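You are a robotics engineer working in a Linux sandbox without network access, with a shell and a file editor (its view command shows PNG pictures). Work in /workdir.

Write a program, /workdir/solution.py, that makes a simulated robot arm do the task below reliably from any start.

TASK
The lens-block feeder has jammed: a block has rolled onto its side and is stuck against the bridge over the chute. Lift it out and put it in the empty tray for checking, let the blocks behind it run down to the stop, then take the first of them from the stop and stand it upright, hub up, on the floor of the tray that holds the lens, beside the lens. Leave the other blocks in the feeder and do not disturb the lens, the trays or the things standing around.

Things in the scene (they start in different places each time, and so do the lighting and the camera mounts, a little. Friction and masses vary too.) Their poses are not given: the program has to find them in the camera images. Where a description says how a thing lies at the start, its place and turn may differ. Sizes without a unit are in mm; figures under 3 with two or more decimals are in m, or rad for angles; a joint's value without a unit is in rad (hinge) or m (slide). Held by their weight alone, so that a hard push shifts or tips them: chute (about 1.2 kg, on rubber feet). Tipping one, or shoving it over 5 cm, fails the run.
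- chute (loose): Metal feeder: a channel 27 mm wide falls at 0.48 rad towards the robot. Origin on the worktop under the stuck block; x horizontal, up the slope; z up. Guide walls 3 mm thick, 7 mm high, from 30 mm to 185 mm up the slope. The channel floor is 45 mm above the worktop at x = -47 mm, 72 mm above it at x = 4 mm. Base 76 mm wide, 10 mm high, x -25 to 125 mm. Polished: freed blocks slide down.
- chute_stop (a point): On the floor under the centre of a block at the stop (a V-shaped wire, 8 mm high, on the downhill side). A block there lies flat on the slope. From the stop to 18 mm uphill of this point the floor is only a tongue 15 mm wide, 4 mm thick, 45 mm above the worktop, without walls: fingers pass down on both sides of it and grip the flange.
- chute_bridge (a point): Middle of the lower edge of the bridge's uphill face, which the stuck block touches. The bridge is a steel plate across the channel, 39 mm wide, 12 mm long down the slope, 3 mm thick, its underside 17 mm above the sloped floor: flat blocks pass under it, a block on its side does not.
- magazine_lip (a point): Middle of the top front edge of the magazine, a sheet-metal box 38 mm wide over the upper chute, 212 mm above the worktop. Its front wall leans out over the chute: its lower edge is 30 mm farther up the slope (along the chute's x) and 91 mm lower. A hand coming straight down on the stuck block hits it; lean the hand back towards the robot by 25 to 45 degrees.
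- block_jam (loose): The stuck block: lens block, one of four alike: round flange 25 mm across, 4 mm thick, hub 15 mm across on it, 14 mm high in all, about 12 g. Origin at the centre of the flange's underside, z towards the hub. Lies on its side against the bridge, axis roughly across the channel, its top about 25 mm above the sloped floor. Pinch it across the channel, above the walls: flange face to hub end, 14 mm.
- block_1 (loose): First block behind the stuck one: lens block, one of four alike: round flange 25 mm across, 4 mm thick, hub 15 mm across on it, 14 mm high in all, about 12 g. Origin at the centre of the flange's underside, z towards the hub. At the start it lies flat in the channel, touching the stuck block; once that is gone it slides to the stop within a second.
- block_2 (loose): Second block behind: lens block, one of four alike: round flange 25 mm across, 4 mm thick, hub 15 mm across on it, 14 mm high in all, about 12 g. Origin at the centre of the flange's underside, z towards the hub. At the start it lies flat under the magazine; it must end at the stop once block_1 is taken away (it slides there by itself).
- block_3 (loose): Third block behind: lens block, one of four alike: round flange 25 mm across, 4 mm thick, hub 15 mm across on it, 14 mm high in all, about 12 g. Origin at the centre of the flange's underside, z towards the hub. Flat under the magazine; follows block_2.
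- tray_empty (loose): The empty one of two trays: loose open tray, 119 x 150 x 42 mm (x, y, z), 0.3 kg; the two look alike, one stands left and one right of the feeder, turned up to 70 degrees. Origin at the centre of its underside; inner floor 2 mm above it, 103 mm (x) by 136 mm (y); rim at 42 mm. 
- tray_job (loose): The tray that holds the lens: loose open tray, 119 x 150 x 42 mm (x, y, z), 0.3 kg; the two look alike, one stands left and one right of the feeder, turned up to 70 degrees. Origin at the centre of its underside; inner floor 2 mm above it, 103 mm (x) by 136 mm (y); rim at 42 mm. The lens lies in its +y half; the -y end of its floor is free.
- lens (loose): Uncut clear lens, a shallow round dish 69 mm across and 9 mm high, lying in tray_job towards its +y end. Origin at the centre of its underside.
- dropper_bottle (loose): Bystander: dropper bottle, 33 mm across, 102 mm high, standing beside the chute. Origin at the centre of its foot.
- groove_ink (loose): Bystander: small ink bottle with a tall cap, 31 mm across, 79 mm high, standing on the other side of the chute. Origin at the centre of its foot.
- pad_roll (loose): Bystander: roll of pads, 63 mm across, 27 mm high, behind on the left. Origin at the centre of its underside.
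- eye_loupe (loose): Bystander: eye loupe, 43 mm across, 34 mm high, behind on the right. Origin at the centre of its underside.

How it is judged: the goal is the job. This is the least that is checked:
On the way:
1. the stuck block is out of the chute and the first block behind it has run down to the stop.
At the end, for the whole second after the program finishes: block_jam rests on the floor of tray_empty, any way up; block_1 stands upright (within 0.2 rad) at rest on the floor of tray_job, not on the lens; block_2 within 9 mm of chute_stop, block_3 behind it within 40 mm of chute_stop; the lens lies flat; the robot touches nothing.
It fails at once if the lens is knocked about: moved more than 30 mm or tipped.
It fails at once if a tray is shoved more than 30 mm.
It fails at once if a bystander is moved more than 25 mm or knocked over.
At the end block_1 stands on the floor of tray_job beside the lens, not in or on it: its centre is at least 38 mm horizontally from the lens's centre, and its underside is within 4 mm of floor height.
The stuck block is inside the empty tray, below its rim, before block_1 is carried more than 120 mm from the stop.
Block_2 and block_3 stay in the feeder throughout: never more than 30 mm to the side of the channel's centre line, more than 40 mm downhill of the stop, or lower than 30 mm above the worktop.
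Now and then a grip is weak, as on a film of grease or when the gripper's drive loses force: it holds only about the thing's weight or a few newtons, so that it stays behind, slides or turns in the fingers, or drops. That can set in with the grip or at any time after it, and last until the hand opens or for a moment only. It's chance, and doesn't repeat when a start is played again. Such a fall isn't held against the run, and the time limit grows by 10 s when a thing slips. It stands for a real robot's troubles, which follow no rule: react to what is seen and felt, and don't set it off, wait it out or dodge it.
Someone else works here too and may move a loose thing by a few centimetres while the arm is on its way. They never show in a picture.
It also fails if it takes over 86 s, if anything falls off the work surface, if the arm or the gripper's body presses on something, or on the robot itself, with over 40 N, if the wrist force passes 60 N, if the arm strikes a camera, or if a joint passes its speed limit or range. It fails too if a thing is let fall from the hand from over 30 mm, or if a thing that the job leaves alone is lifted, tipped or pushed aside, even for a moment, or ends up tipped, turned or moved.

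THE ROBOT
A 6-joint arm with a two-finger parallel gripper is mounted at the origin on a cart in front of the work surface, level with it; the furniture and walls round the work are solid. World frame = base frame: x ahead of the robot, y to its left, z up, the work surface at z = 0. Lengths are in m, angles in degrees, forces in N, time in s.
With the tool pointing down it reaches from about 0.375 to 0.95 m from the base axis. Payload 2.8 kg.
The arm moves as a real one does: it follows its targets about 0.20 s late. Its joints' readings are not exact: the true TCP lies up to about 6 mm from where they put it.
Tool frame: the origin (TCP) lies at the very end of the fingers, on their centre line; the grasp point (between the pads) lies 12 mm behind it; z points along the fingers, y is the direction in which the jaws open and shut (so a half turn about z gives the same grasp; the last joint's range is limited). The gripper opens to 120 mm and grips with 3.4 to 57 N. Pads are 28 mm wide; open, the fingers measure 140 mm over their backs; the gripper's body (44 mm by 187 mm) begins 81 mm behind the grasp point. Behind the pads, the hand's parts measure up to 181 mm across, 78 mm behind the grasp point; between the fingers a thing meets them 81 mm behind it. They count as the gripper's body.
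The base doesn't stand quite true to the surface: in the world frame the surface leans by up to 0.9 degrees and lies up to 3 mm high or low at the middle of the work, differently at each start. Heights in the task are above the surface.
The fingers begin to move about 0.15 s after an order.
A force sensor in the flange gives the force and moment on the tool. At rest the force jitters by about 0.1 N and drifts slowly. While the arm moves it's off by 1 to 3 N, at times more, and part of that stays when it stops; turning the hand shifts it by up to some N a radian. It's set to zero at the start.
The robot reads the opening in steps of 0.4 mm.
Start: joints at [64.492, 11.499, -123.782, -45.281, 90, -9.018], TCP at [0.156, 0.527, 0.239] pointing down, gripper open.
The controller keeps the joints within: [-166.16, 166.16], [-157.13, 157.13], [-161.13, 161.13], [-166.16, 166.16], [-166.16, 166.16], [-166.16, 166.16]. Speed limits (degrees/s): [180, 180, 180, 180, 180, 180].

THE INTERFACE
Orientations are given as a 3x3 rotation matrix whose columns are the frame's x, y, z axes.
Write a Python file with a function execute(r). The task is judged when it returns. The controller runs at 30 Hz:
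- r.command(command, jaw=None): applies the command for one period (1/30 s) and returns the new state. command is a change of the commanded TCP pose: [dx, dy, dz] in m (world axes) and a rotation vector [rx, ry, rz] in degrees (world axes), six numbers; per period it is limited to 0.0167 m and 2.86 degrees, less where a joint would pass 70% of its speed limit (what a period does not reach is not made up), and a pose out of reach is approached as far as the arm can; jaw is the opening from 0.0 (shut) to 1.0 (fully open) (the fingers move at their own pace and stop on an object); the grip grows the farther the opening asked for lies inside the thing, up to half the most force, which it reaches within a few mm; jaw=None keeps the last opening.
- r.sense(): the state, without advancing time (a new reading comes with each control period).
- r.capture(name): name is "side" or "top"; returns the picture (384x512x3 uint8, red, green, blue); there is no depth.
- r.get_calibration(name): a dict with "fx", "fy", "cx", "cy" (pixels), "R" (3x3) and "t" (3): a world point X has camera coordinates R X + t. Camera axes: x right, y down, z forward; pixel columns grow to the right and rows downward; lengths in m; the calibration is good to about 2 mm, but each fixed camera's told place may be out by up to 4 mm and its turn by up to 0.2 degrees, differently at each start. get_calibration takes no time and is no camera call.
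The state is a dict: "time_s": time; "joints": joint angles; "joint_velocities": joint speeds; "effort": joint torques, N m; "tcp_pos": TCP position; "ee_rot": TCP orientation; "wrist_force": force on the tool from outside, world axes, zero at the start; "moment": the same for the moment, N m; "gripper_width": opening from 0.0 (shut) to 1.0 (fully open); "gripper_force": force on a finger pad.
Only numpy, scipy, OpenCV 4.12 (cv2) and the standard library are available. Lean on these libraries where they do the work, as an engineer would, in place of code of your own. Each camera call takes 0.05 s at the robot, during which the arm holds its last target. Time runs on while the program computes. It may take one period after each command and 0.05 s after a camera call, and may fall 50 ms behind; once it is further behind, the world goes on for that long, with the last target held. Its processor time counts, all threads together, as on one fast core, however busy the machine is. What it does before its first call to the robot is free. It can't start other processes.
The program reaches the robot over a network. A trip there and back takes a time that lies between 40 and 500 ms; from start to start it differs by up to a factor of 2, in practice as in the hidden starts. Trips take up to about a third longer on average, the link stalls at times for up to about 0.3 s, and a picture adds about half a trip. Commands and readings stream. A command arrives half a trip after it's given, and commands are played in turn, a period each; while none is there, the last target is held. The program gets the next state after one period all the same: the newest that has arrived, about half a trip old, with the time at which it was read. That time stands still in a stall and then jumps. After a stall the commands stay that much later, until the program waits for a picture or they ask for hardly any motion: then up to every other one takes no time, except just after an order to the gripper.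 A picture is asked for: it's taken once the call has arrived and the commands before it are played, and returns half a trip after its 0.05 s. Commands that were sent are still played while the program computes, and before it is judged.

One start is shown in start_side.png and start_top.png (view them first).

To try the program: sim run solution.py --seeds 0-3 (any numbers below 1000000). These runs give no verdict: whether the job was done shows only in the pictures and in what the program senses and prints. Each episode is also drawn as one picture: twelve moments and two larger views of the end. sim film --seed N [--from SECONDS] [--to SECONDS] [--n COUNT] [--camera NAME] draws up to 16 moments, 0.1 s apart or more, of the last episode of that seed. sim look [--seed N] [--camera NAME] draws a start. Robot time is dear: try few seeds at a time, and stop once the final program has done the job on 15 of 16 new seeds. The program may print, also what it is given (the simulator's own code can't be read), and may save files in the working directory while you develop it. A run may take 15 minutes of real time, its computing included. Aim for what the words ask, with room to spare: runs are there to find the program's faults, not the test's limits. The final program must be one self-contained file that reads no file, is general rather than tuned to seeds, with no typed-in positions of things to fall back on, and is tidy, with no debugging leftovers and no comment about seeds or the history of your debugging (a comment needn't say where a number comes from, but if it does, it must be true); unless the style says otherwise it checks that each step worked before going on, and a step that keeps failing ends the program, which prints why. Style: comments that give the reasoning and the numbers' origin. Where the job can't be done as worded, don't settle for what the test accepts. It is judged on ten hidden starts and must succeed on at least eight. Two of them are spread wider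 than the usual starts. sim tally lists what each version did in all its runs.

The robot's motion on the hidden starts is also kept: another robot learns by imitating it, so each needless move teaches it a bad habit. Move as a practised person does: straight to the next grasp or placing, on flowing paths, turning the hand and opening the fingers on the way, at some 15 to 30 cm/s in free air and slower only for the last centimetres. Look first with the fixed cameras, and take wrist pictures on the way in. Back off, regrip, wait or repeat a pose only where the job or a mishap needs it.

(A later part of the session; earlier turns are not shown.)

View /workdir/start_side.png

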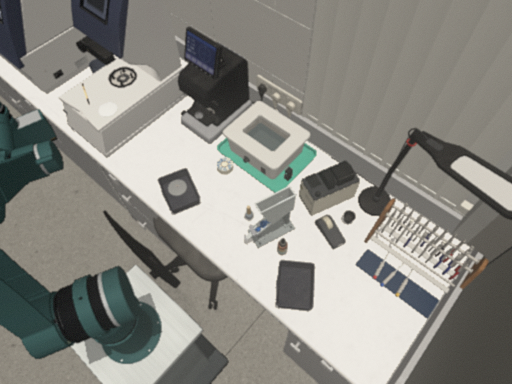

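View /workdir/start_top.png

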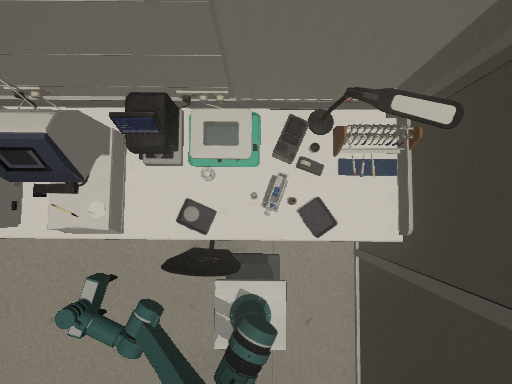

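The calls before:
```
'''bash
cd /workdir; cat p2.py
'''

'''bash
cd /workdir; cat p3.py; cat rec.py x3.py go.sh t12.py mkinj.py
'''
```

```text

# ---------------------------------------------------------------- from pictures to arm coordinates

class Survey:
    """Linear least squares over the small errors between the pictures and the arm.

    Unknowns: shift and turn of each camera (0-11), the joints' reading errors (12-17), height and
    lean of the worktop (18-20), then a correction (dx, dy) for each thing. The spreads follow
    from the bounds the task gives.
    """
    SPREADS = ([2.8 * MM] * 3 + [0.1 * DEG] * 3) * 2 + [0.2 * DEG] * 6 + [1.8 * MM] + [0.4 * DEG] * 2
    ROOM = 121

    def __init__(self, middle):
        self.middle = np.r_[middle[:2], 0]
        self.used = len(self.SPREADS)
        spreads = np.r_[self.SPREADS, np.full(self.ROOM - self.used, 0.05)]
        self.normal, self.right = np.diag(spreads**-2.0), np.zeros(self.ROOM)

    def new_thing(self):
        self.used += 2
        return self.used - 2

    def of_thing(self, slot, point):
        """How a point that stands on the worktop moves with the unknowns."""
        moves = np.zeros((3, self.ROOM))
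        moves[:, 18] = UP
        moves[:, 19:21] = np.cross(np.eye(3)[:2], point - self.middle).T
        if slot is not None:
            moves[:2, slot:slot + 2] = np.eye(2)
        return moves

    def of_hand(self, joints, point):
        moves = np.zeros((3, self.ROOM))
        moves[:, 12:18] = arm_jacobian(joints, point)
        return moves

    def in_picture(self, view, point, moves):
        """How the point's pixel moves with the unknowns."""
        first = 6 * CAMERAS.index(view.name)
        moves = moves.copy()
        moves[:, first:first + 6] = np.c_[np.eye(3), np.cross(np.eye(3), point - view.eye).T]
        return (view.pixels(point + MM * np.eye(3)) - view.pixels(point)).T / MM @ moves

    def add(self, view, point, moves, shift, spread):
        """Records that the point appeared shift pixels from its nominal place."""
        rows = self.in_picture(view, point, moves) / spread
        self.normal += rows.T @ rows
        self.right += rows.T @ shift / spread

    def add_touch(self, slot, pose, touched, normal, spread):
        """Records where the arm read a surface that it should have met at a nominal pose."""
        moves = self.of_thing(slot, pose[:3]) - self.of_hand(inverse(pose), pose[:3])
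        row = normal @ moves / spread
        self.normal += np.outer(row, row)
        self.right += row * (normal @ (touched - pose[:3])) / spread

    def errors(self):
        return np.linalg.solve(self.normal, self.right)

    def for_arm(self, slot, pose):
        """The pose to command so that the fingertips truly reach a nominal pose at a thing."""
        point = pose[:3]
        moves = self.of_thing(slot, point) - self.of_hand(inverse(pose), point)
        return np.r_[point + moves @ self.errors(), pose[3:]]


@dataclass
class Thing:
    """The feeder or a tray: its nominal pose, its slot in the survey, how clearly its outline showed."""
    pose: np.ndarray
    slot: int
    clarity: float


@dataclass
class Block:
    """A block outside the feeder: the spot under its flange, how it lies, where its hub points."""
    spot: np.ndarray
    kind: str
    heading: float
    slot: int


# ---------------------------------------------------------------- moving

PERIOD = 1 / 30
FREE_SPEED, NEAR_SPEED, LAST_SPEED = 0.27, 0.09, 0.03
TURN_SPEED, JOINT_SPEED = 65 * DEG, 85 * DEG    # the controller cuts commands at 86 and 126 deg/s


class Mishap(Exception):
    """A bump, a missed grasp or a lost block: reason to look again and retry."""


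class Bump(Mishap):
    def __init__(self, where):
        super().__init__("the hand bumped into something")
        self.where = where


def within_reach(pose):
    """The pose itself, or the nearest one farther from the base that the joints allow."""
    pose = pose.copy()
    for _ in range(60):
        if reachable(pose, 1.5 * DEG):
            return pose
        pose[:2] *= 1 + 2 * MM / np.hypot(*pose[:2])
    raise Failed("a pose is out of reach")


def most_lean(pose_at, wanted):
    """pose_at(lean) for the largest lean up to the wanted one that the joints allow, with a little to spare."""
    for lean in np.arange(wanted, -15 * DEG, -DEG):
        pose = pose_at(lean)
        if reachable(pose, 3 * DEG):
            return pose
    return within_reach(pose_at(0.0))


def shifted(pose, offset):
    return pose + np.r_[offset, 0, 0, 0]


def raised(pose, height):
    return shifted(pose, height * UP)


def eased(pose):
    """The pose with its lean cut back, if need be, so that the fingertips can be where it says."""
    return most_lean(lambda lean: np.r_[pose[:4], lean, pose[5]], pose[4])


def plan(start, legs, rounding):
    """One pose per period along legs of (pose, speed), the corners rounded over `rounding` seconds."""
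    poses, times = [start], [0.0]
    for goal, speed in legs:
        count = 2 + int(np.linalg.norm(goal - start) / 0.03)
        for pose in np.linspace(start, goal, count)[1:]:
            pose = within_reach(pose)
            step = pose - poses[-1]
            times.append(times[-1] + max(np.linalg.norm(step[:3]) / speed, np.linalg.norm(step[3:]) / TURN_SPEED,
                                         np.abs(inverse(pose) - inverse(poses[-1])).max() / JOINT_SPEED, 1e-6))
            poses.append(pose)
        start = goal
    half = round(rounding / PERIOD / 2)
    ticks = np.arange(-half, times[-1] / PERIOD + half + 1) * PERIOD
    path = np.array([np.interp(ticks, times, column) for column in np.transpose(poses)]).T
    window = np.hanning(2 * half + 3)[1:-1]
    return convolve1d(path, window / window.sum(), axis=0, mode="nearest")


class Arm:
    def __init__(self, robot):
        self.robot = robot
        self.state = robot.sense()
        points, _, rot = forward(START_JOINTS)
        self.pose = np.r_[points[-1], np.arctan2(rot[1, 0], rot[0, 0]), 0, 0]
        self.jaw = 120 * MM
        self.holding, self.gripped = False, 0.0     # whether a block is held; the opening when it was gripped
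        self.forces = [self.state["wrist_force"]] * 6

    @property
    def width(self):
        return self.state["gripper_width"] * 120 * MM

    def send(self, pose):
        swing = Rotation.from_matrix(hand_rotation(*pose[3:]) @ hand_rotation(*self.pose[3:]).T)
        self.state = self.robot.command(np.r_[pose[:3] - self.pose[:3], swing.as_rotvec(degrees=True)],
                                        float(np.clip(self.jaw / (120 * MM), 0, 1)))
        self.pose = pose
        self.forces = self.forces[-200:] + [self.state["wrist_force"]]

    def hold(self, seconds):
        for _ in range(round(seconds / PERIOD)):
            self.send(self.pose)

    def move(self, legs, rounding=0.5, limit=7.0, settle=None):
        """Follows the legs, then waits until the hand is within `settle` of the goal, if given.

        Stops with a Mishap if the force changes by more than `limit` or the block is lost.
        """
        path = plan(self.pose, legs, rounding)
        for k in range(len(path) + (0 if settle is None else round(1.3 / PERIOD))):
            self.send(path[min(k, len(path) - 1)])
            # The sensor drifts as the hand moves and turns, so compare with the last second or so;
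            # a contact that is letting go only brings the force back to its long-run level.
            now = np.mean(self.forces[-2:], axis=0)
            push = now - np.median(self.forces[-45:-2], axis=0)
            if np.linalg.norm(push) > limit and np.linalg.norm(now - np.median(self.forces, axis=0)) > 0.7 * limit:
                where = np.array(self.state["tcp_pos"])
                self.recoil(push)
                raise Bump(where)
            if self.holding and self.width < self.jaw + MM:
                self.holding = False
                self.brake(path[k:])
                raise Mishap("the block slipped")
            if k >= len(path) and np.linalg.norm(self.state["tcp_pos"] - self.pose[:3]) < settle:
                break

    def brake(self, path):
        """Slows to a stop along the rest of a path."""
        for progress in np.cumsum(np.linspace(1, 0, 10)[1:-1]) if len(path) > 1 else ():
            self.send(np.array([np.interp(progress, np.arange(len(path)), column) for column in path.T]))

    def recoil(self, push):
        """The target runs ahead of the hand: bring it back to just short of the contact at once."""
        angles = Rotation.from_matrix(self.state["ee_rot"] @ np.diag([1, -1, -1])).as_euler("ZYX") * (1, -1, 1)
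        gap = np.r_[self.state["tcp_pos"] + 2 * MM * push / np.linalg.norm(push) - self.pose[:3],
                    wrap(angles - self.pose[3:])]
        count = 2 + int(max(np.linalg.norm(gap[:3]) / (8 * MM), np.linalg.norm(gap[3:]) / (2 * DEG)))
        for pose in np.linspace(self.pose, self.pose + gap, count)[1:]:
            self.send(pose)

    def land(self, legs, expected):
        """Comes down to where a surface is expected; returns the TCP reading at the touch, or None.

        The arm answers about 0.3 s late and yields only 1 mm per 8 N, so the last millimetres, over
        which the surface's height is uncertain, are crept.
        """
        try:
            self.move(legs + [(raised(expected, 6 * MM), 0.06)], rounding=0.4, limit=5, settle=3 * MM)
        except Bump as bump:
            if bump.where[2] > expected[2] + 12 * MM:
                raise
            return bump.where
        speed, floor = 7 * MM, expected[2] - 9 * MM
        while self.pose[2] > floor:
            clock = self.state["time_s"]
            self.send(raised(self.pose, -speed * PERIOD))
            for _ in range(15):     # no going on blind while the link stalls
                if self.state["time_s"] > clock:
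                    break
                self.send(self.pose)
            # An empty finger's own sensor has no noise and answers first. The wrist's jitters by
            # 0.5 N on the move, so two readings in a row must stand out.
            finger = not self.holding and self.state["gripper_force"] > 0.4
            lifts = np.array(self.forces[-20:])[:, 2]
            lifts -= np.median(lifts[:-4])
            if finger or (lifts[-1] > 2 and lifts[-2] > 0.8):
                touched = np.array(self.state["tcp_pos"])
                self.recoil(UP)
                return touched
        return None

    def set_jaw(self, opening, seconds):
        """Eases the fingers to an opening, so that they do not flick a 12 g block, and waits for them."""
        for self.jaw in np.linspace(min(self.jaw, self.width) if opening < self.jaw else self.width,
                                    opening, round(seconds / PERIOD) + 1)[1:]:
            self.send(self.pose)
        ordered = self.state["time_s"]
        widths = []
        while len(widths) < 45 and (self.state["time_s"] < ordered + 0.3 or np.ptp(widths[-4:]) > 0.5 * MM):
            self.send(self.pose)
            widths.append(self.width)

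    def grip(self, narrowest, widest):
        """Closes the fingers; true if their opening shows that they hold what was meant.

        The pads give, so a firm grip reads up to 2 mm less than the thing's width. They are asked
        to close well beyond that, so that they keep a block that turns and show when it is gone.
        """
        self.set_jaw(5 * MM, 0.4)
        if narrowest < self.width < widest and self.state["gripper_force"] < 10:
            print(f"{self.state['time_s']:.1f} s: the grip feels weak; gripping again")
            self.set_jaw(self.width + 3 * MM, 0.1)
            self.set_jaw(5 * MM, 0.2)
        print('closed', round(self.width * 1e3, 1), round(self.state['gripper_force'], 1), self.state['time_s'])
        self.holding, self.gripped = narrowest < self.width < widest, self.width
        return self.holding

    def look(self, names=CAMERAS):
        views = {}
        for name in names:
            image = self.robot.capture(name)
            self.state = self.robot.sense()
            views[name] = View(name, image, self.robot.get_calibration(name), self.state)
        return views
```

```text

# ---------------------------------------------------------------- what is where

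def hand_points(opening, carrying=False):
    """Points on the fingers, body and wrist in the tool frame, for judging clearance."""
    back = opening / 2 + 10 * MM
    points = [box((-0.014, 0, 0.014), (-back, 0, back), -np.arange(7) * 0.015),
              box((-0.022, 0.022), np.linspace(-0.094, 0.094, 11), (-0.092, -0.135, -0.18)),
              box((-0.03, 0.03), (-0.03, 0.03), (-0.225, -0.275))]
    if carrying:
        points.append(box((-0.014, 0.014), (-0.01, 0.01), [0.015]))
    return np.vstack(points)


def box_distance(points, low, high):
    """Distance from a box, negative inside it."""
    beyond = np.maximum(np.array(low) - points, points - np.array(high))
    return np.linalg.norm(np.maximum(beyond, 0), axis=-1) + np.minimum(beyond.max(-1), 0)


class Scene:
    """Finds the things in the first pictures and keeps up with them afterwards."""

    def __init__(self, views):
        self.first, top = views, views["top"]
        pose, _, quality = fit_chute(top, find_chute(views), 12 * MM, 3 * DEG, [jammed_blocks(-1)])
        if quality < 0.6:
            raise Failed("the feeder was not recognised")
        self.survey = Survey(pose)
        self.lie = self.jam_lie(views, pose)
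        self.chute = self.measure_chute(views, pose, jammed_blocks(self.lie))
        trays = [self.measure_tray(views, find_tray(top, pose, side)) for side in (1, -1)]
        lenses = [find_lens(top, tray.pose) for tray in trays]
        job = int(lenses[1][1] > lenses[0][1])
        if lenses[job][1] < 0.1:
            raise Failed("neither tray holds a lens")
        self.trays = {"job": trays[job], "empty": trays[1 - job]}
        self.lens = lenses[job][0]
        self.bottles = find_bottles(top, pose)
        # Half the blue of the blocks in this light tells a block from the background. Other blue
        # things on the bench are remembered, so that they are not taken for a dropped block.
        blue = gaussian_filter(blueness(top.rgb), 1)
        queue = placed(pose, [on_slope(s, n=10) for s in np.arange(50, 140, 2)])
        self.blue = 0.45 * top.sample(blue, queue).max()
        feeder = np.zeros(top.shape, np.uint8)
        fill(feeder, top.pixels(placed(pose, box((-0.04, 0.11), (-0.03, 0.03), [0.1]))), 1)
        self.other_blue = cv2.dilate(np.uint8((blue > 0.7 * self.blue) & (feeder == 0)), np.ones((5, 5))) > 0

    @staticmethod
    def chute_as_seen(view, pose):
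        """The chute's nominal pose, which is the top camera's, moved to where this camera sees its rim."""
        if view.name == "top":
            return pose
        seen, score = fit_rim(view, pose, 15 * MM, 0)
        return pose + (placed(seen, [RIM_CENTRE]) - placed(pose, [RIM_CENTRE]))[0] if score > 0.15 else pose

    def jam_lie(self, views, pose):
        """How the stuck block lies (see jammed_blocks)."""
        poses = [self.chute_as_seen(view, pose) for view in views.values()]
        return max((-1, 0, 1), key=lambda lie: sum(blocks_shift(view, seen, jammed_blocks(lie))[1]
                                                   for view, seen in zip(views.values(), poses)))

    def measure_chute(self, views, pose, blocks):
        """The rim gives the heading; the blocks give the place, as they lie where the grasps are."""
        top, rim = views["top"], placed(pose, [RIM_CENTRE])[0]
        chute = Thing(pose, self.survey.new_thing(), rim_scorer(top)(pose) / top.in_sight(placed(pose, RIM)))
        self.survey.add(top, rim, self.survey.of_thing(chute.slot, rim), np.zeros(2), 0.25)
        self.measure_blocks(views, chute, blocks)
        return chute

    def measure_blocks(self, views, chute, blocks):
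        centre = [np.mean([part.mean(0) for block in blocks for part in block], axis=0)]
        middle = placed(chute.pose, centre)[0]
        for view in views.values():
            seen = self.chute_as_seen(view, chute.pose)
            shift, quality = blocks_shift(view, seen, blocks)
            if quality > 0.7:
                shift += view.pixels(placed(seen, centre)[0]) - view.pixels(middle)
                self.survey.add(view, middle, self.survey.of_thing(chute.slot, middle), shift, 0.2)

    def measure_tray(self, views, pose):
        top = views["top"]
        clarity = tray_scorer(top, pose)(pose) / top.in_sight(placed(pose, TRAY_EDGE))
        tray = Thing(pose, self.survey.new_thing(), clarity)
        middle = np.r_[pose[:2], 0.8 * TRAY_HEIGHT]
        for view in views.values():
            seen, score = (pose, 1) if view is top else fit_tray(view, pose, 16 * MM, 0)
            if score > 0.2:
                shift = view.pixels(np.r_[seen[:2], middle[2]]) - view.pixels(middle)
                self.survey.add(view, middle, self.survey.of_thing(tray.slot, middle), shift, 0.3)
        return tray

    def measure_hand(self, views):
        for view in views.values():
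            shift, quality = hand_shift(view, self.first[view.name])
            if quality > 0.7:
                middle = view.tcp + view.tool @ BODY_CENTRE
                self.survey.add(view, middle, self.survey.of_hand(view.joints, middle), shift, 0.25)

    def update(self, top):
        """Notices what someone has moved, as far as the robot leaves it in sight.

        Returns the names of the things that have left their place but could not be found again.
        """
        lost = []
        old = self.chute
        seen = top.in_sight(placed(old.pose, RIM))
        if seen > 0.5 and rim_scorer(top)(old.pose) < 0.85 * seen * old.clarity:
            fillings = [jammed_blocks(self.lie), flat_blocks(S_STOP, 3), flat_blocks(S_STOP, 2)]
            pose, filling, quality = fit_chute(top, old.pose, 0.06, 18 * DEG, fillings)
            if quality < 0.6:
                lost.append("chute")
            elif np.abs(placed(pose, RIM) - placed(old.pose, RIM)).max() > 2.5 * MM:
                self.chute = self.measure_chute({"top": top}, pose, fillings[filling])
        for name, old in self.trays.items():
            seen = top.in_sight(placed(old.pose, TRAY_EDGE))
            here = tray_scorer(top, old.pose)(old.pose)
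            if seen < 0.15 or here > 0.8 * seen * old.clarity:
                continue
            # The hand's shadow also dims the outline, so only a clearly better fit counts as a move.
            pose, score = fit_tray(top, old.pose, 0.06, 20 * DEG)
            if score > 1.25 * here + 0.02 and score > 0.55 * old.clarity * top.in_sight(placed(pose, TRAY_EDGE)):
                if self.well_seen(top, pose):
                    self.trays[name] = self.measure_tray({"top": top}, pose)
                else:
                    lost.append(name)
            elif here < 0.45 * seen * old.clarity:
                lost.append(name)
        if "job" not in lost and top.in_sight(placed(self.trays["job"].pose, TRAY_EDGE)) > 0.9:
            lens, contrast = find_lens(top, self.trays["job"].pose)
            self.lens = lens if contrast > 0.1 else self.lens
        if top.in_sight(np.c_[self.bottles, [0.06, 0.06]]) > 0.9:
            self.bottles = find_bottles(top, self.chute.pose)
        return lost

    @staticmethod
    def well_seen(top, tray):
        """Whether enough of both a long and a short side of a tray shows to fix its place."""
        edge = placed(tray, TRAY_EDGE)
        return all(top.in_sight(edge[TRAY_NORMALS[:, axis] != 0]) > 0.18 for axis in (0, 1))

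    def blue_at(self, view, points):
        return view.sample(gaussian_filter(blueness(view.rgb), 0.8), points).max() > self.blue

    def in_feeder(self, views, s):
        """Whether a camera sees a block in the channel s mm up the slope."""
        points = placed(self.chute.pose, [on_slope(s, y, 6) for y in (-5, 0, 5)])
        return any(self.blue_at(view, np.array([self.apparent(view, self.chute.slot, p) for p in points]))
                   for view in views.values())

    def channel(self):
        return placed(self.chute.pose, [on_slope(s, n=6) for s in range(0, 140, 6)])

    def inside(self, name, point):
        return bool(np.all(np.abs(local(self.trays[name].pose, point)[:2]) < TRAY_RIM))

    def lens_centre(self):
        return placed(self.trays["job"].pose, [(*self.lens, 0)])[0]

    def on_lens(self, spot):
        return np.linalg.norm((spot - self.lens_centre())[:2]) < LENS_RADIUS - 3 * MM

    def loose_spots(self, top):
        """Where blue blobs lie outside the channel, bluest first, each on what supports it."""
        blue = gaussian_filter(blueness(top.rgb), 1) * ~(self.other_blue | top.hidden)
        peaks = np.argwhere((blue == cv2.dilate(blue, np.ones((7, 7)))) & (blue > self.blue))
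        spots = []
        for v, u in sorted(peaks, key=lambda peak: -blue[tuple(peak)]):
            weights = np.maximum(blue[v - 4:v + 5, u - 4:u + 5] - self.blue / 2, 0)
            if weights.shape != (9, 9):
                continue
            pixel = np.array([u, v]) + np.array([weights.sum(0), weights.sum(1)]) @ np.arange(-4, 5) / weights.sum()
            x, y, _ = local(self.chute.pose, top.at_height(pixel, 0.07))
            spot = top.at_height(pixel, 0.012) * (1, 1, 0)
            if (-0.049 < x < 0.13 and abs(y) < 0.016) or not (0.31 < spot[0] < 0.7 and abs(spot[1]) < 0.6):
                continue
            x, y, _ = local(self.chute.pose, spot)
            if -0.025 < x < 0.125 and abs(y) < 0.038:
                spot[2] = 10 * MM
            elif self.on_lens(spot):
                spot[2] = 11 * MM
            elif any(self.inside(name, spot) for name in self.trays):
                spot[2] = 2 * MM
            spots.append(spot)
        return spots

    def examine(self, views, spot):
        """Works out how a loose block lies, by trying its outlines in each picture; None if none fits."""
        top, middle = views["top"], spot + 9 * MM * UP

        def fit(view, kind, heading):
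            offset = self.apparent(view, None, middle) - self.apparent(top, None, middle)
            parts = [(part, 1) for part in lying_block(kind, heading, spot)]
            parts += [(wall, 0) for name, tray in self.trays.items() if self.inside(name, spot)
                      for wall in tray_screens(view, tray.pose)]
            return match(view, blueness(view.rgb), [(c + offset, layer) for c, layer in parts], view.hidden, 1)

        kind, heading = "up", 0.0
        shift, quality = fit(top, kind, heading)
        sides = {heading: fit(top, "side", heading) for heading in np.arange(0, 360, 20) * DEG}
        best = max(quality for _, quality in sides.values())
        print('examine', round(quality, 3), round(best, 3))
        if max(quality, best) < 0.6:
            return None
        # In test pictures a side outline beat the round one by at most 0.003 on flat blocks and by
        # at least 0.027 on blocks that lay on their side.
        if best > quality + 0.016:
            others = [view for view in views.values() if view is not top]
            kind = "side"
            heading = max(sides, key=lambda h: sides[h][1] + sum(max(fit(v, kind, h)[1], 0.6) for v in others))
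            shift = sides[heading][0]
        middle = top.at_height(top.pixels(middle) + shift, middle[2])
        if kind != "side":
            # Both ways up have the same outline, but the flange's underside is plain and the hub has a dark bore.
            u, v = top.pixels(middle + 5 * MM * UP)
            rows, columns = np.ogrid[:top.shape[0], :top.shape[1]]
            face = top.rgb[np.hypot(columns - u, rows - v) < 1.8][:, 1:].mean(1)
            print('face', np.sort(face / np.median(face)).round(2))
            if face.min() > 0.88 * np.median(face):
                kind = "down"
                middle = top.at_height(top.pixels(middle) + fit(top, kind, 0)[0] - shift, middle[2])
        block = Block(np.r_[middle[:2], spot[2]], kind, heading, self.survey.new_thing())
        self.survey.add(top, middle, self.survey.of_thing(block.slot, middle), np.zeros(2), 0.2)
        return block

    def apparent(self, view, slot, point):
        """Where, at its nominal height, a point should appear to a camera, given the known errors."""
        shift = self.survey.in_picture(view, point, self.survey.of_thing(slot, point)) @ self.survey.errors()
        return view.at_height(view.pixels(point) + shift, point[2])

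    def clearance(self, poses, hand):
        """For each pose, the least distance of the hand's points from the things on the bench."""
        points = np.array([pose[:3] + hand @ hand_rotation(*pose[3:]).T for pose in poses])
        # The fixed machines stand beyond y = 0.55 m and are up to about 0.2 m high.
        gaps = [np.maximum(0.55 - points[..., 1], points[..., 2] - 0.22)]
        at_chute = local(self.chute.pose, points)
        gaps += [box_distance(at_chute, low, high) for low, high in BULK]
        for tray in self.trays.values():
            outside = (np.abs(local(tray.pose, points)[..., :2]) - TRAY_FLOOR).max(-1)
            gaps.append(np.maximum(np.maximum(-outside, outside - 8 * MM), points[..., 2] - TRAY_HEIGHT))
        rounds = [(bottle, 17 * MM, 102 * MM) for bottle in self.bottles] + [(self.lens_centre()[:2], LENS_RADIUS, 11 * MM)]
        for centre, radius, height in rounds:
            gaps.append(np.maximum(np.linalg.norm(points[..., :2] - centre, axis=-1) - radius, points[..., 2] - height))
        return np.min(gaps, axis=(0, 2))


# Boxes that enclose the feeder: base, tongue with a block, lower channel, magazine.
BULK = np.array([[(-25, -38, 0), (125, 38, 10)], [(-55, -14, 35), (-25, 14, 68)],
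                 [(-30, -20, 0), (125, 20, 100)], [(1, -19, 100), (126, 19, 212)]]) * MM


# ---------------------------------------------------------------- the job

ATTEMPTS = 6
JAM_OPENING = 31 * MM   # clears the stuck block however it lies; the fingertips still land on the bridge
HOVER = 0.095           # fingertips' height over a tray: a hanging block clears the rim by over 30 mm


def around(point, reach):
    """A patch of points just above the worktop."""
    return box(*[np.linspace(-reach, reach, 5)] * 2, [0.01]) + (*point[:2], 0)


class Job:
    def __init__(self, robot):
        self.arm = Arm(robot)
        self.scene = Scene(self.arm.look())
        self.survey = self.scene.survey
        self.exit = []      # legs that lead out of a tight place; they flow into the next move
        self.doubt = None   # points to look at before going on, after something went wrong
        self.level = 0.0    # the lean at which to set the held block down
        self.below = 0.0    # how far the held block hangs below the fingertips
        self.lower = 0.0    # mm by which a missed try has lowered the pinch on the stuck block

    # ------------------------------------------------------------ getting about

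    def over_chute(self, point, lean, roll=0.0):
        """Nominal hand pose at a point in chute coordinates, facing up the channel."""
        pose = self.scene.chute.pose
< truncated lines 280-469 >
...           for ahead in [11 * MM * np.sin(lean)] if tilt else (0, -6 * MM, 6 * MM):
                tips = block.spot + turn(2, yaw) @ (ahead, 0, 14 * MM * np.sin(tilt))
                options.append(np.r_[tips, yaw, lean, 0])
        # As a last resort the fingers may brush something, but not while leaning.
        for opening, least in [(38 * MM, 4 * MM), (31 * MM, 4 * MM if tilt else -2 * MM)]:
            pose = self.best_pose(options, opening, 8 * MM, least)
            if pose is not None:
                return pose, opening
        return None

    def take_loose(self, block, tilts=()):
        """Picks a dropped block up, with the first of the tilts that there is room for, or else upright."""
        arm = self.arm
        grasp = next(filter(None, (self.loose_grasp(block, tilt) for tilt in (*tilts, 0.0))), None)
        if grasp is None:
            raise Failed("the dropped block lies where the fingers cannot get at it")
        pose, arm.jaw = grasp
        goal = self.survey.for_arm(block.slot, pose)
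        self.travel(raised(goal, 0.075))
        legs = [(raised(goal, 0.02), 0.15)]
        if self.scene.on_lens(block.spot):      # a touch could rock the lens
            arm.move(legs + [(raised(goal, 2 * MM), 0.025)], limit=3, settle=1.5 * MM)
        else:
            arm.land(legs, goal)
        if not arm.grip(11.3 * MM, 27 * MM):
            raise Mishap(f"the fingers closed to {arm.width / MM:.0f} mm on the dropped block")
        self.level, self.below = pose[4], 0.0
        self.exit = [(raised(goal, 0.075), 0.12)]

    # ------------------------------------------------------------ setting down

    def set_down(self, goal, opening):
        """Lowers the block until it or a fingertip touches, lets go, and arranges the way out."""
        arm = self.arm
        if self.exit or np.linalg.norm(arm.pose[:2] - goal[:2]) > 0.045 or abs(arm.pose[3] - goal[3]) > 25 * DEG:
            self.travel(np.r_[goal[:2], HOVER, goal[3:]])
        if abs(arm.width - arm.gripped) > 2.5 * MM:     # it has slid in the fingers and may hang lower
            goal = raised(goal, 5 * MM)
        touched = arm.land([(np.r_[goal[:2], HOVER - 0.025, goal[3:]], 0.17), (raised(goal, 0.02), 0.17)], goal)
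        print('set down', None if touched is None else round((touched - goal[:3])[2] * 1e3, 1), round(arm.width * 1e3, 1), arm.state['time_s'])
        arm.holding = False
        arm.set_jaw(opening, 0.2)
        self.exit = [(raised(arm.pose, 0.02), 0.1), (np.r_[arm.pose[:2], HOVER - 0.01, arm.pose[3:]], 0.2)]

    def put_in(self, name):
        """Carries the block to the middle of the empty tray, or to the free end of the job tray."""
        scene, opening = self.scene, 32 * MM

        def place():
            tray, spots = scene.trays[name], np.zeros((1, 3))
            if name == "job":
                spots = box((-0.018, 0, 0.018), -np.sign(scene.lens[1]) * np.array([0.032, 0.038]), [0])
            # The floor is 2 mm thick; touches came 1 mm higher than that on average.
            height = 3 * MM + max(self.below, 14 * MM * abs(np.sin(self.level)))
            pose = self.best_pose([np.r_[spot[:2], height, yaw, self.level, 0] for spot in placed(tray.pose, spots)
                                   for yaw in np.arange(-180, 180, 10) * DEG],
                                  opening, 14 * MM if name == "job" else 25 * MM)
            if pose is None:
                raise Failed(f"there is no room for the hand in the {name} tray")
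            return self.survey.for_arm(tray.slot, pose)

        goal, known = place(), scene.trays[name]
        self.travel(np.r_[goal[:2], HOVER, goal[3:]], settle=0.02)
        self.check_on(name)
        self.set_down(goal if scene.trays[name] is known else place(), opening)

    def tip_over(self, block):
        """Turns a block that lies wrongly by up to 90 degrees and sets it down on the open bench.

        From hub down it ends on its side. From its side (117 degrees from upright) it ends well
        within the 67 degrees from which it settles on its flange. If there is no room to lean where
        it lies, it is only carried out.
        """
        self.take_loose(block, np.array([45, 38, 30]) * DEG)
        lean = -np.sign(self.level) * 45 * DEG
        # Heading across the line to the base, the wrist can lean both ways, as a further turn needs.
        places = [np.r_[x, y, 14 * MM * abs(np.sin(lean)), np.arctan2(y, x) + swing, lean, 0] for x, y, swing
                  in product((0.39, 0.42, 0.45, 0.48), np.arange(-0.45, 0.46, 0.03), (-np.pi / 2, np.pi / 2))]
        room = np.min([self.scene.clearance([np.r_[p[:2], 0.01, p[3], way * DEG, 0] for p in places], hand_points(0.06))
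                       for way in (-45, 45)], axis=0)
        roomy = min(0.02, room.max() - 5 * MM)
        place = self.best_pose([p for p, space in zip(places, room) if space > roomy], 34 * MM, roomy)
        if place is None:
            raise Failed("there is no free place to turn the block over")
        self.set_down(self.survey.for_arm(None, place), 34 * MM)

    # ------------------------------------------------------------ the two steps

    def keep_trying(self, attempt, aim):
        """Repeats an attempt until it reports success, backing out after each mishap."""
        arm = self.arm
        for _ in range(ATTEMPTS):
            try:
                if attempt():
                    return
            except Mishap as mishap:
                print(f"{arm.state['time_s']:.1f} s: {mishap}")
                if arm.holding:
                    arm.hold(0.3)
                else:
                    arm.set_jaw(max(arm.width, min(arm.width + 6 * MM, 34 * MM), 28 * MM), 0.15)
                here = arm.pose
                at_feeder = np.linalg.norm(here[:2] - self.scene.chute.pose[:2]) < 0.06 and here[2] > 0.03
                back = -hand_rotation(*here[3:])[:, 2] if at_feeder else UP
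                self.exit = [(shifted(here, back * np.clip(0.12 - here[2], 0, 0.07)), 0.12)]
                self.doubt = np.vstack([around(here, 0.07), self.scene.channel()])
        raise Failed(f"{ATTEMPTS} attempts did not {aim}")

    def search(self, wanted, still_in_feeder):
        """Looks for a lost block where it is in doubt, then behind the arm.

        Returns the views and the block, or None for the block if it has stayed in the feeder.
        """
        scene = self.scene
        for _ in range(2):
            views = self.look_from_aside(self.doubt)
            top = views["top"]
            blocks = (scene.examine(views, spot) for spot in scene.loose_spots(top) if wanted(spot))
            block = next(filter(None, blocks), None)
            print('search', block)
            if block is not None or still_in_feeder(views):
                self.doubt = None
                return views, block
            bench = box(np.arange(0.33, 0.62, 0.02), np.arange(-0.55, 0.56, 0.02), [0.01])
            self.doubt = np.vstack([bench[top.sample(np.float32(top.hidden), bench) > 0], scene.channel()])
        raise Failed("the block is neither in its place in the feeder nor in sight on the bench")

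    def clear_jam(self):
        """One attempt to get the stuck block into the empty tray, from wherever it is by now."""
        scene, block = self.scene, None
        if self.doubt is not None and not self.arm.holding:
            views, block = self.search(lambda spot: True, lambda views: not scene.in_feeder(views, S_STOP))
            if block is None:
                scene.lie = scene.jam_lie(views, scene.chute.pose)
        self.doubt = None
        if block is None or not scene.inside("empty", block.spot):
            if block is not None:
                self.take_loose(block)
            elif not self.arm.holding:
                self.take_jam()
            self.put_in("empty")
        views = self.go_before_stop()
        if block is None or not scene.inside("empty", block.spot):
            if not any(scene.inside("empty", spot) for spot in scene.loose_spots(views["top"])):
                self.doubt = around(scene.trays["empty"].pose, 0.08)
                return False
        if not scene.in_feeder(views, S_STOP):
            raise Failed("the stuck block is out, but the others have not run down to the stop")
        return True

    def is_placed(self, block):
        scene = self.scene
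        return (block is not None and block.kind == "up" and scene.inside("job", block.spot)
                and np.linalg.norm((block.spot - scene.lens_centre())[:2]) > 44 * MM)

    def place_next(self):
        """One attempt to stand the next block beside the lens, from wherever it is by now."""
        scene, arm, block = self.scene, self.arm, None
        if self.doubt is not None and not arm.holding:
            # While the block is still at the stop, the third of the queue reaches past s = 64.
            views, block = self.search(lambda spot: not scene.inside("empty", spot),
                                       lambda views: scene.in_feeder(views, 64))
            if block is None:
                self.go_before_stop()
        self.doubt = None
        if block is not None and block.kind != "up":
            self.tip_over(block)
            self.doubt = around(arm.pose, 0.04)
            return False
        if not self.is_placed(block):
            if block is not None:
                self.take_loose(block)
            elif not arm.holding:
                self.take_from_stop()
            self.put_in("job")
            # Drawing back uncovers the block: it may have turned in the fingers unnoticed.
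            here = arm.pose
            views = self.look_from_aside(np.vstack([around(here, 0.02), scene.channel()[:10]]), ("top",))
            spots = [spot for spot in scene.loose_spots(views["top"]) if scene.inside("job", spot)]
            if not (spots and self.is_placed(scene.examine(views, spots[0]))):
                self.doubt = around(here, 0.06)
                return False
        if views["top"].in_sight(scene.channel()[:5]) > 0.9 and not scene.in_feeder(views, S_STOP):
            raise Failed("the block is placed, but the next one has not followed to the stop")
        return True


def execute(r):
    try:
        job = Job(r)
        job.keep_trying(job.clear_jam, "get the stuck block into the empty tray")
        job.keep_trying(job.place_next, "stand the next block beside the lens")
        print("Done.")
    except Failed as failure:
        print("Giving up:", failure)

import pickle as _pk, os as _os
np.set_printoptions(precision=3,suppress=True,linewidth=200)
class Rec:
    def __init__(s,r): s.r=r;s.log=[];s.pics=[];s.cmd=[]
    def sense(s): return s.r.sense()
    def get_calibration(s,n): return s.r.get_calibration(n)
    def command(s,c,j=None):
        st=s.r.command(c,j);s.log.append(st);s.cmd.append((c,j));return st
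    def capture(s,n):
        im=s.r.capture(n);s.pics.append((n,im,s.r.sense()));return im
    def save(s,**k):
        name='data/r_%s.pkl'%_os.urandom(5).hex()
        _pk.dump(dict(log=s.log,cmd=s.cmd,pics=s.pics,cal={c:s.r.get_calibration(c) for c in CAMERAS},**k),open(name,'wb'));print('SAVED',name)
_execute=execute
def execute(r):
    r=Rec(r)
    try: _execute(r)
    finally: r.save()
_upd=Scene.update
def _u(self,top):
    before=[self.chute,*self.trays.values()]
    info=[(round(top.in_sight(placed(self.chute.pose,RIM)),2),round(float(rim_scorer(top)(self.chute.pose)/self.chute.clarity),2))]+[(round(top.in_sight(placed(t.pose,TRAY_EDGE)),2),round(float(tray_scorer(top,t.pose)(t.pose)/t.clarity),2)) for t in self.trays.values()]
    lost=_upd(self,top);print('  chute drift',((polish(rim_scorer(top),self.chute.pose,.06)[0]-self.chute.pose)*[1e3,1e3,57]).round(1),end='')
    print('  update',np.array(info).ravel(),lost,[(i,(b.pose-a.pose)*[1e3,1e3,57]) for i,(a,b) in enumerate(zip(before,[self.chute,*self.trays.values()])) if a is not b]);return lost
Scene.update=_u
#!/bin/bash
# go.sh program seeds tag
sim run $1 --seeds $2 > o.txt; python3 - $3 <<'P'
import re,os,sys
t=open('o.txt').read()
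for blk in re.split(r'(?m)^(?=seed \d+: )',t):
    m=re.match(r'seed (\d+):',blk);n=re.search(r'SAVED (\S+)',blk)
    if m and n: os.rename(n.group(1),f'data/{sys.argv[1]}_{m.group(1)}.pkl')
t=re.sub(r"seed .* drawn.*\n","",t)
print(re.sub(r' *SAVED.*\n','',t).replace(" (forces smoothed over 0.04 s; joint_speed as a share of its limit)",""))
P
from lib import *
import pickle,sys
np.set_printoptions(precision=1,suppress=True,linewidth=220)
def show(f,t0,t1,step=2,slope=False):
    d=pickle.load(open(f'data/{f}.pkl','rb'));L=[l for l in d['log'] if t0<l['time_s']<t1]
    W=[View(n,im,d['cal'][n],st) for n,im,st in d['pics'][:4]];sc=Scene(dict(top=W[0],side=W[1]));sc.measure_hand(dict(top=W[2],side=W[3]));ch=sc.chute.pose;N=turn(2,ch[2])@SLOPE_ROT if slope else np.eye(3);print(f,ch*[1e3,1e3,57],sc.lie,[hand_shift(W[2+i],W[i]) for i in (0,1)])
    p=np.r_[ch[:2],.09,ch[2],.6,0];off=(sc.survey.for_arm(sc.chute.slot,p)-p)[:3]*slope;print(off*1e3)
    for l in L[::step]: print('  ',round(l['time_s'],2),((local(ch,l['tcp_pos']-off)-on_slope(0))@SLOPE_ROT if slope else l['tcp_pos'])*1e3,Rotation.from_matrix(l['ee_rot']@np.diag([1,-1,-1])).as_euler('ZYX',True),round(l['gripper_width']*120,1),round(l['gripper_force'],1),(l['wrist_force']-L[0]['wrist_force'])@N)
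if __name__=='__main__':
  show('i1_6',5.6,11,3,True);show('x2_6',6.6,7.7,4,True);show('i1_6',31.3,33,3);show('i1_7',27.3,29.3,3)
  T=[]
  for f,k,X in (('i1_1',4,(.403,-.165)),('i1_2',4,(.376,-.007)),('i1_3',4,(.422,.125)),('i1_5',6,(.358,-.03)),('i1_6',8,(.42,-.093)),('i1_7',6,(.516,-.198)),('i1_7',8,(.506,-.206))):
    d=pickle.load(open(f'data/{f}.pkl','rb'));col=[]
    for n,im,st in d['pics'][k:k+2]:
        p=View(n,im,d['cal'][n],st).pixels(np.r_[X,.01]).astype(int)-14
        col.append(cv2.resize(np.uint8(255*(im[p[1]:p[1]+28,p[0]:p[0]+28,::-1]/255.)**.7),(280,280),interpolation=0))
    T.append(cv2.vconcat(col))
  cv2.imwrite('pics/z.png',cv2.hconcat(T))
import sys
from util import load
cfg={round(float(load(int(k))['cal_top']['t'][1]),6):eval(v) for k,v in (a.split('=') for a in sys.argv[1:])}
open('dev.py','w').write(''.join(open(f).read() for f in ('p1.py','p2.py','p3.py','rec.py'))+'''
CFG=%r
_send=Arm.send
def _s(self,pose):
    d=self.__dict__
    if 'cfg' not in d: d.update(cfg=dict(CFG[round(float(self.robot.get_calibration('top')['t'][1]),6)]),n=0,was=False,left=0)
    if self.holding and not self.was: self.n+=1;self.p0=pose[:3].copy()
    self.was=self.holding
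    if self.holding and self.n in self.cfg and np.linalg.norm(pose[:3]-self.p0)>self.cfg[self.n]*MM:
        print('INJECT',self.n,self.cfg.pop(self.n),self.state['time_s']);self.left=5;self.w=self.width+4*MM
    j=self.jaw
    if self.left: self.left-=1;self.jaw=self.w
    _send(self,pose);self.jaw=j
Arm.send=_s
_execute=execute
def execute(r):
    r=Rec(r)
    try: _execute(r)
    finally: r.save()
'''%cfg)
```

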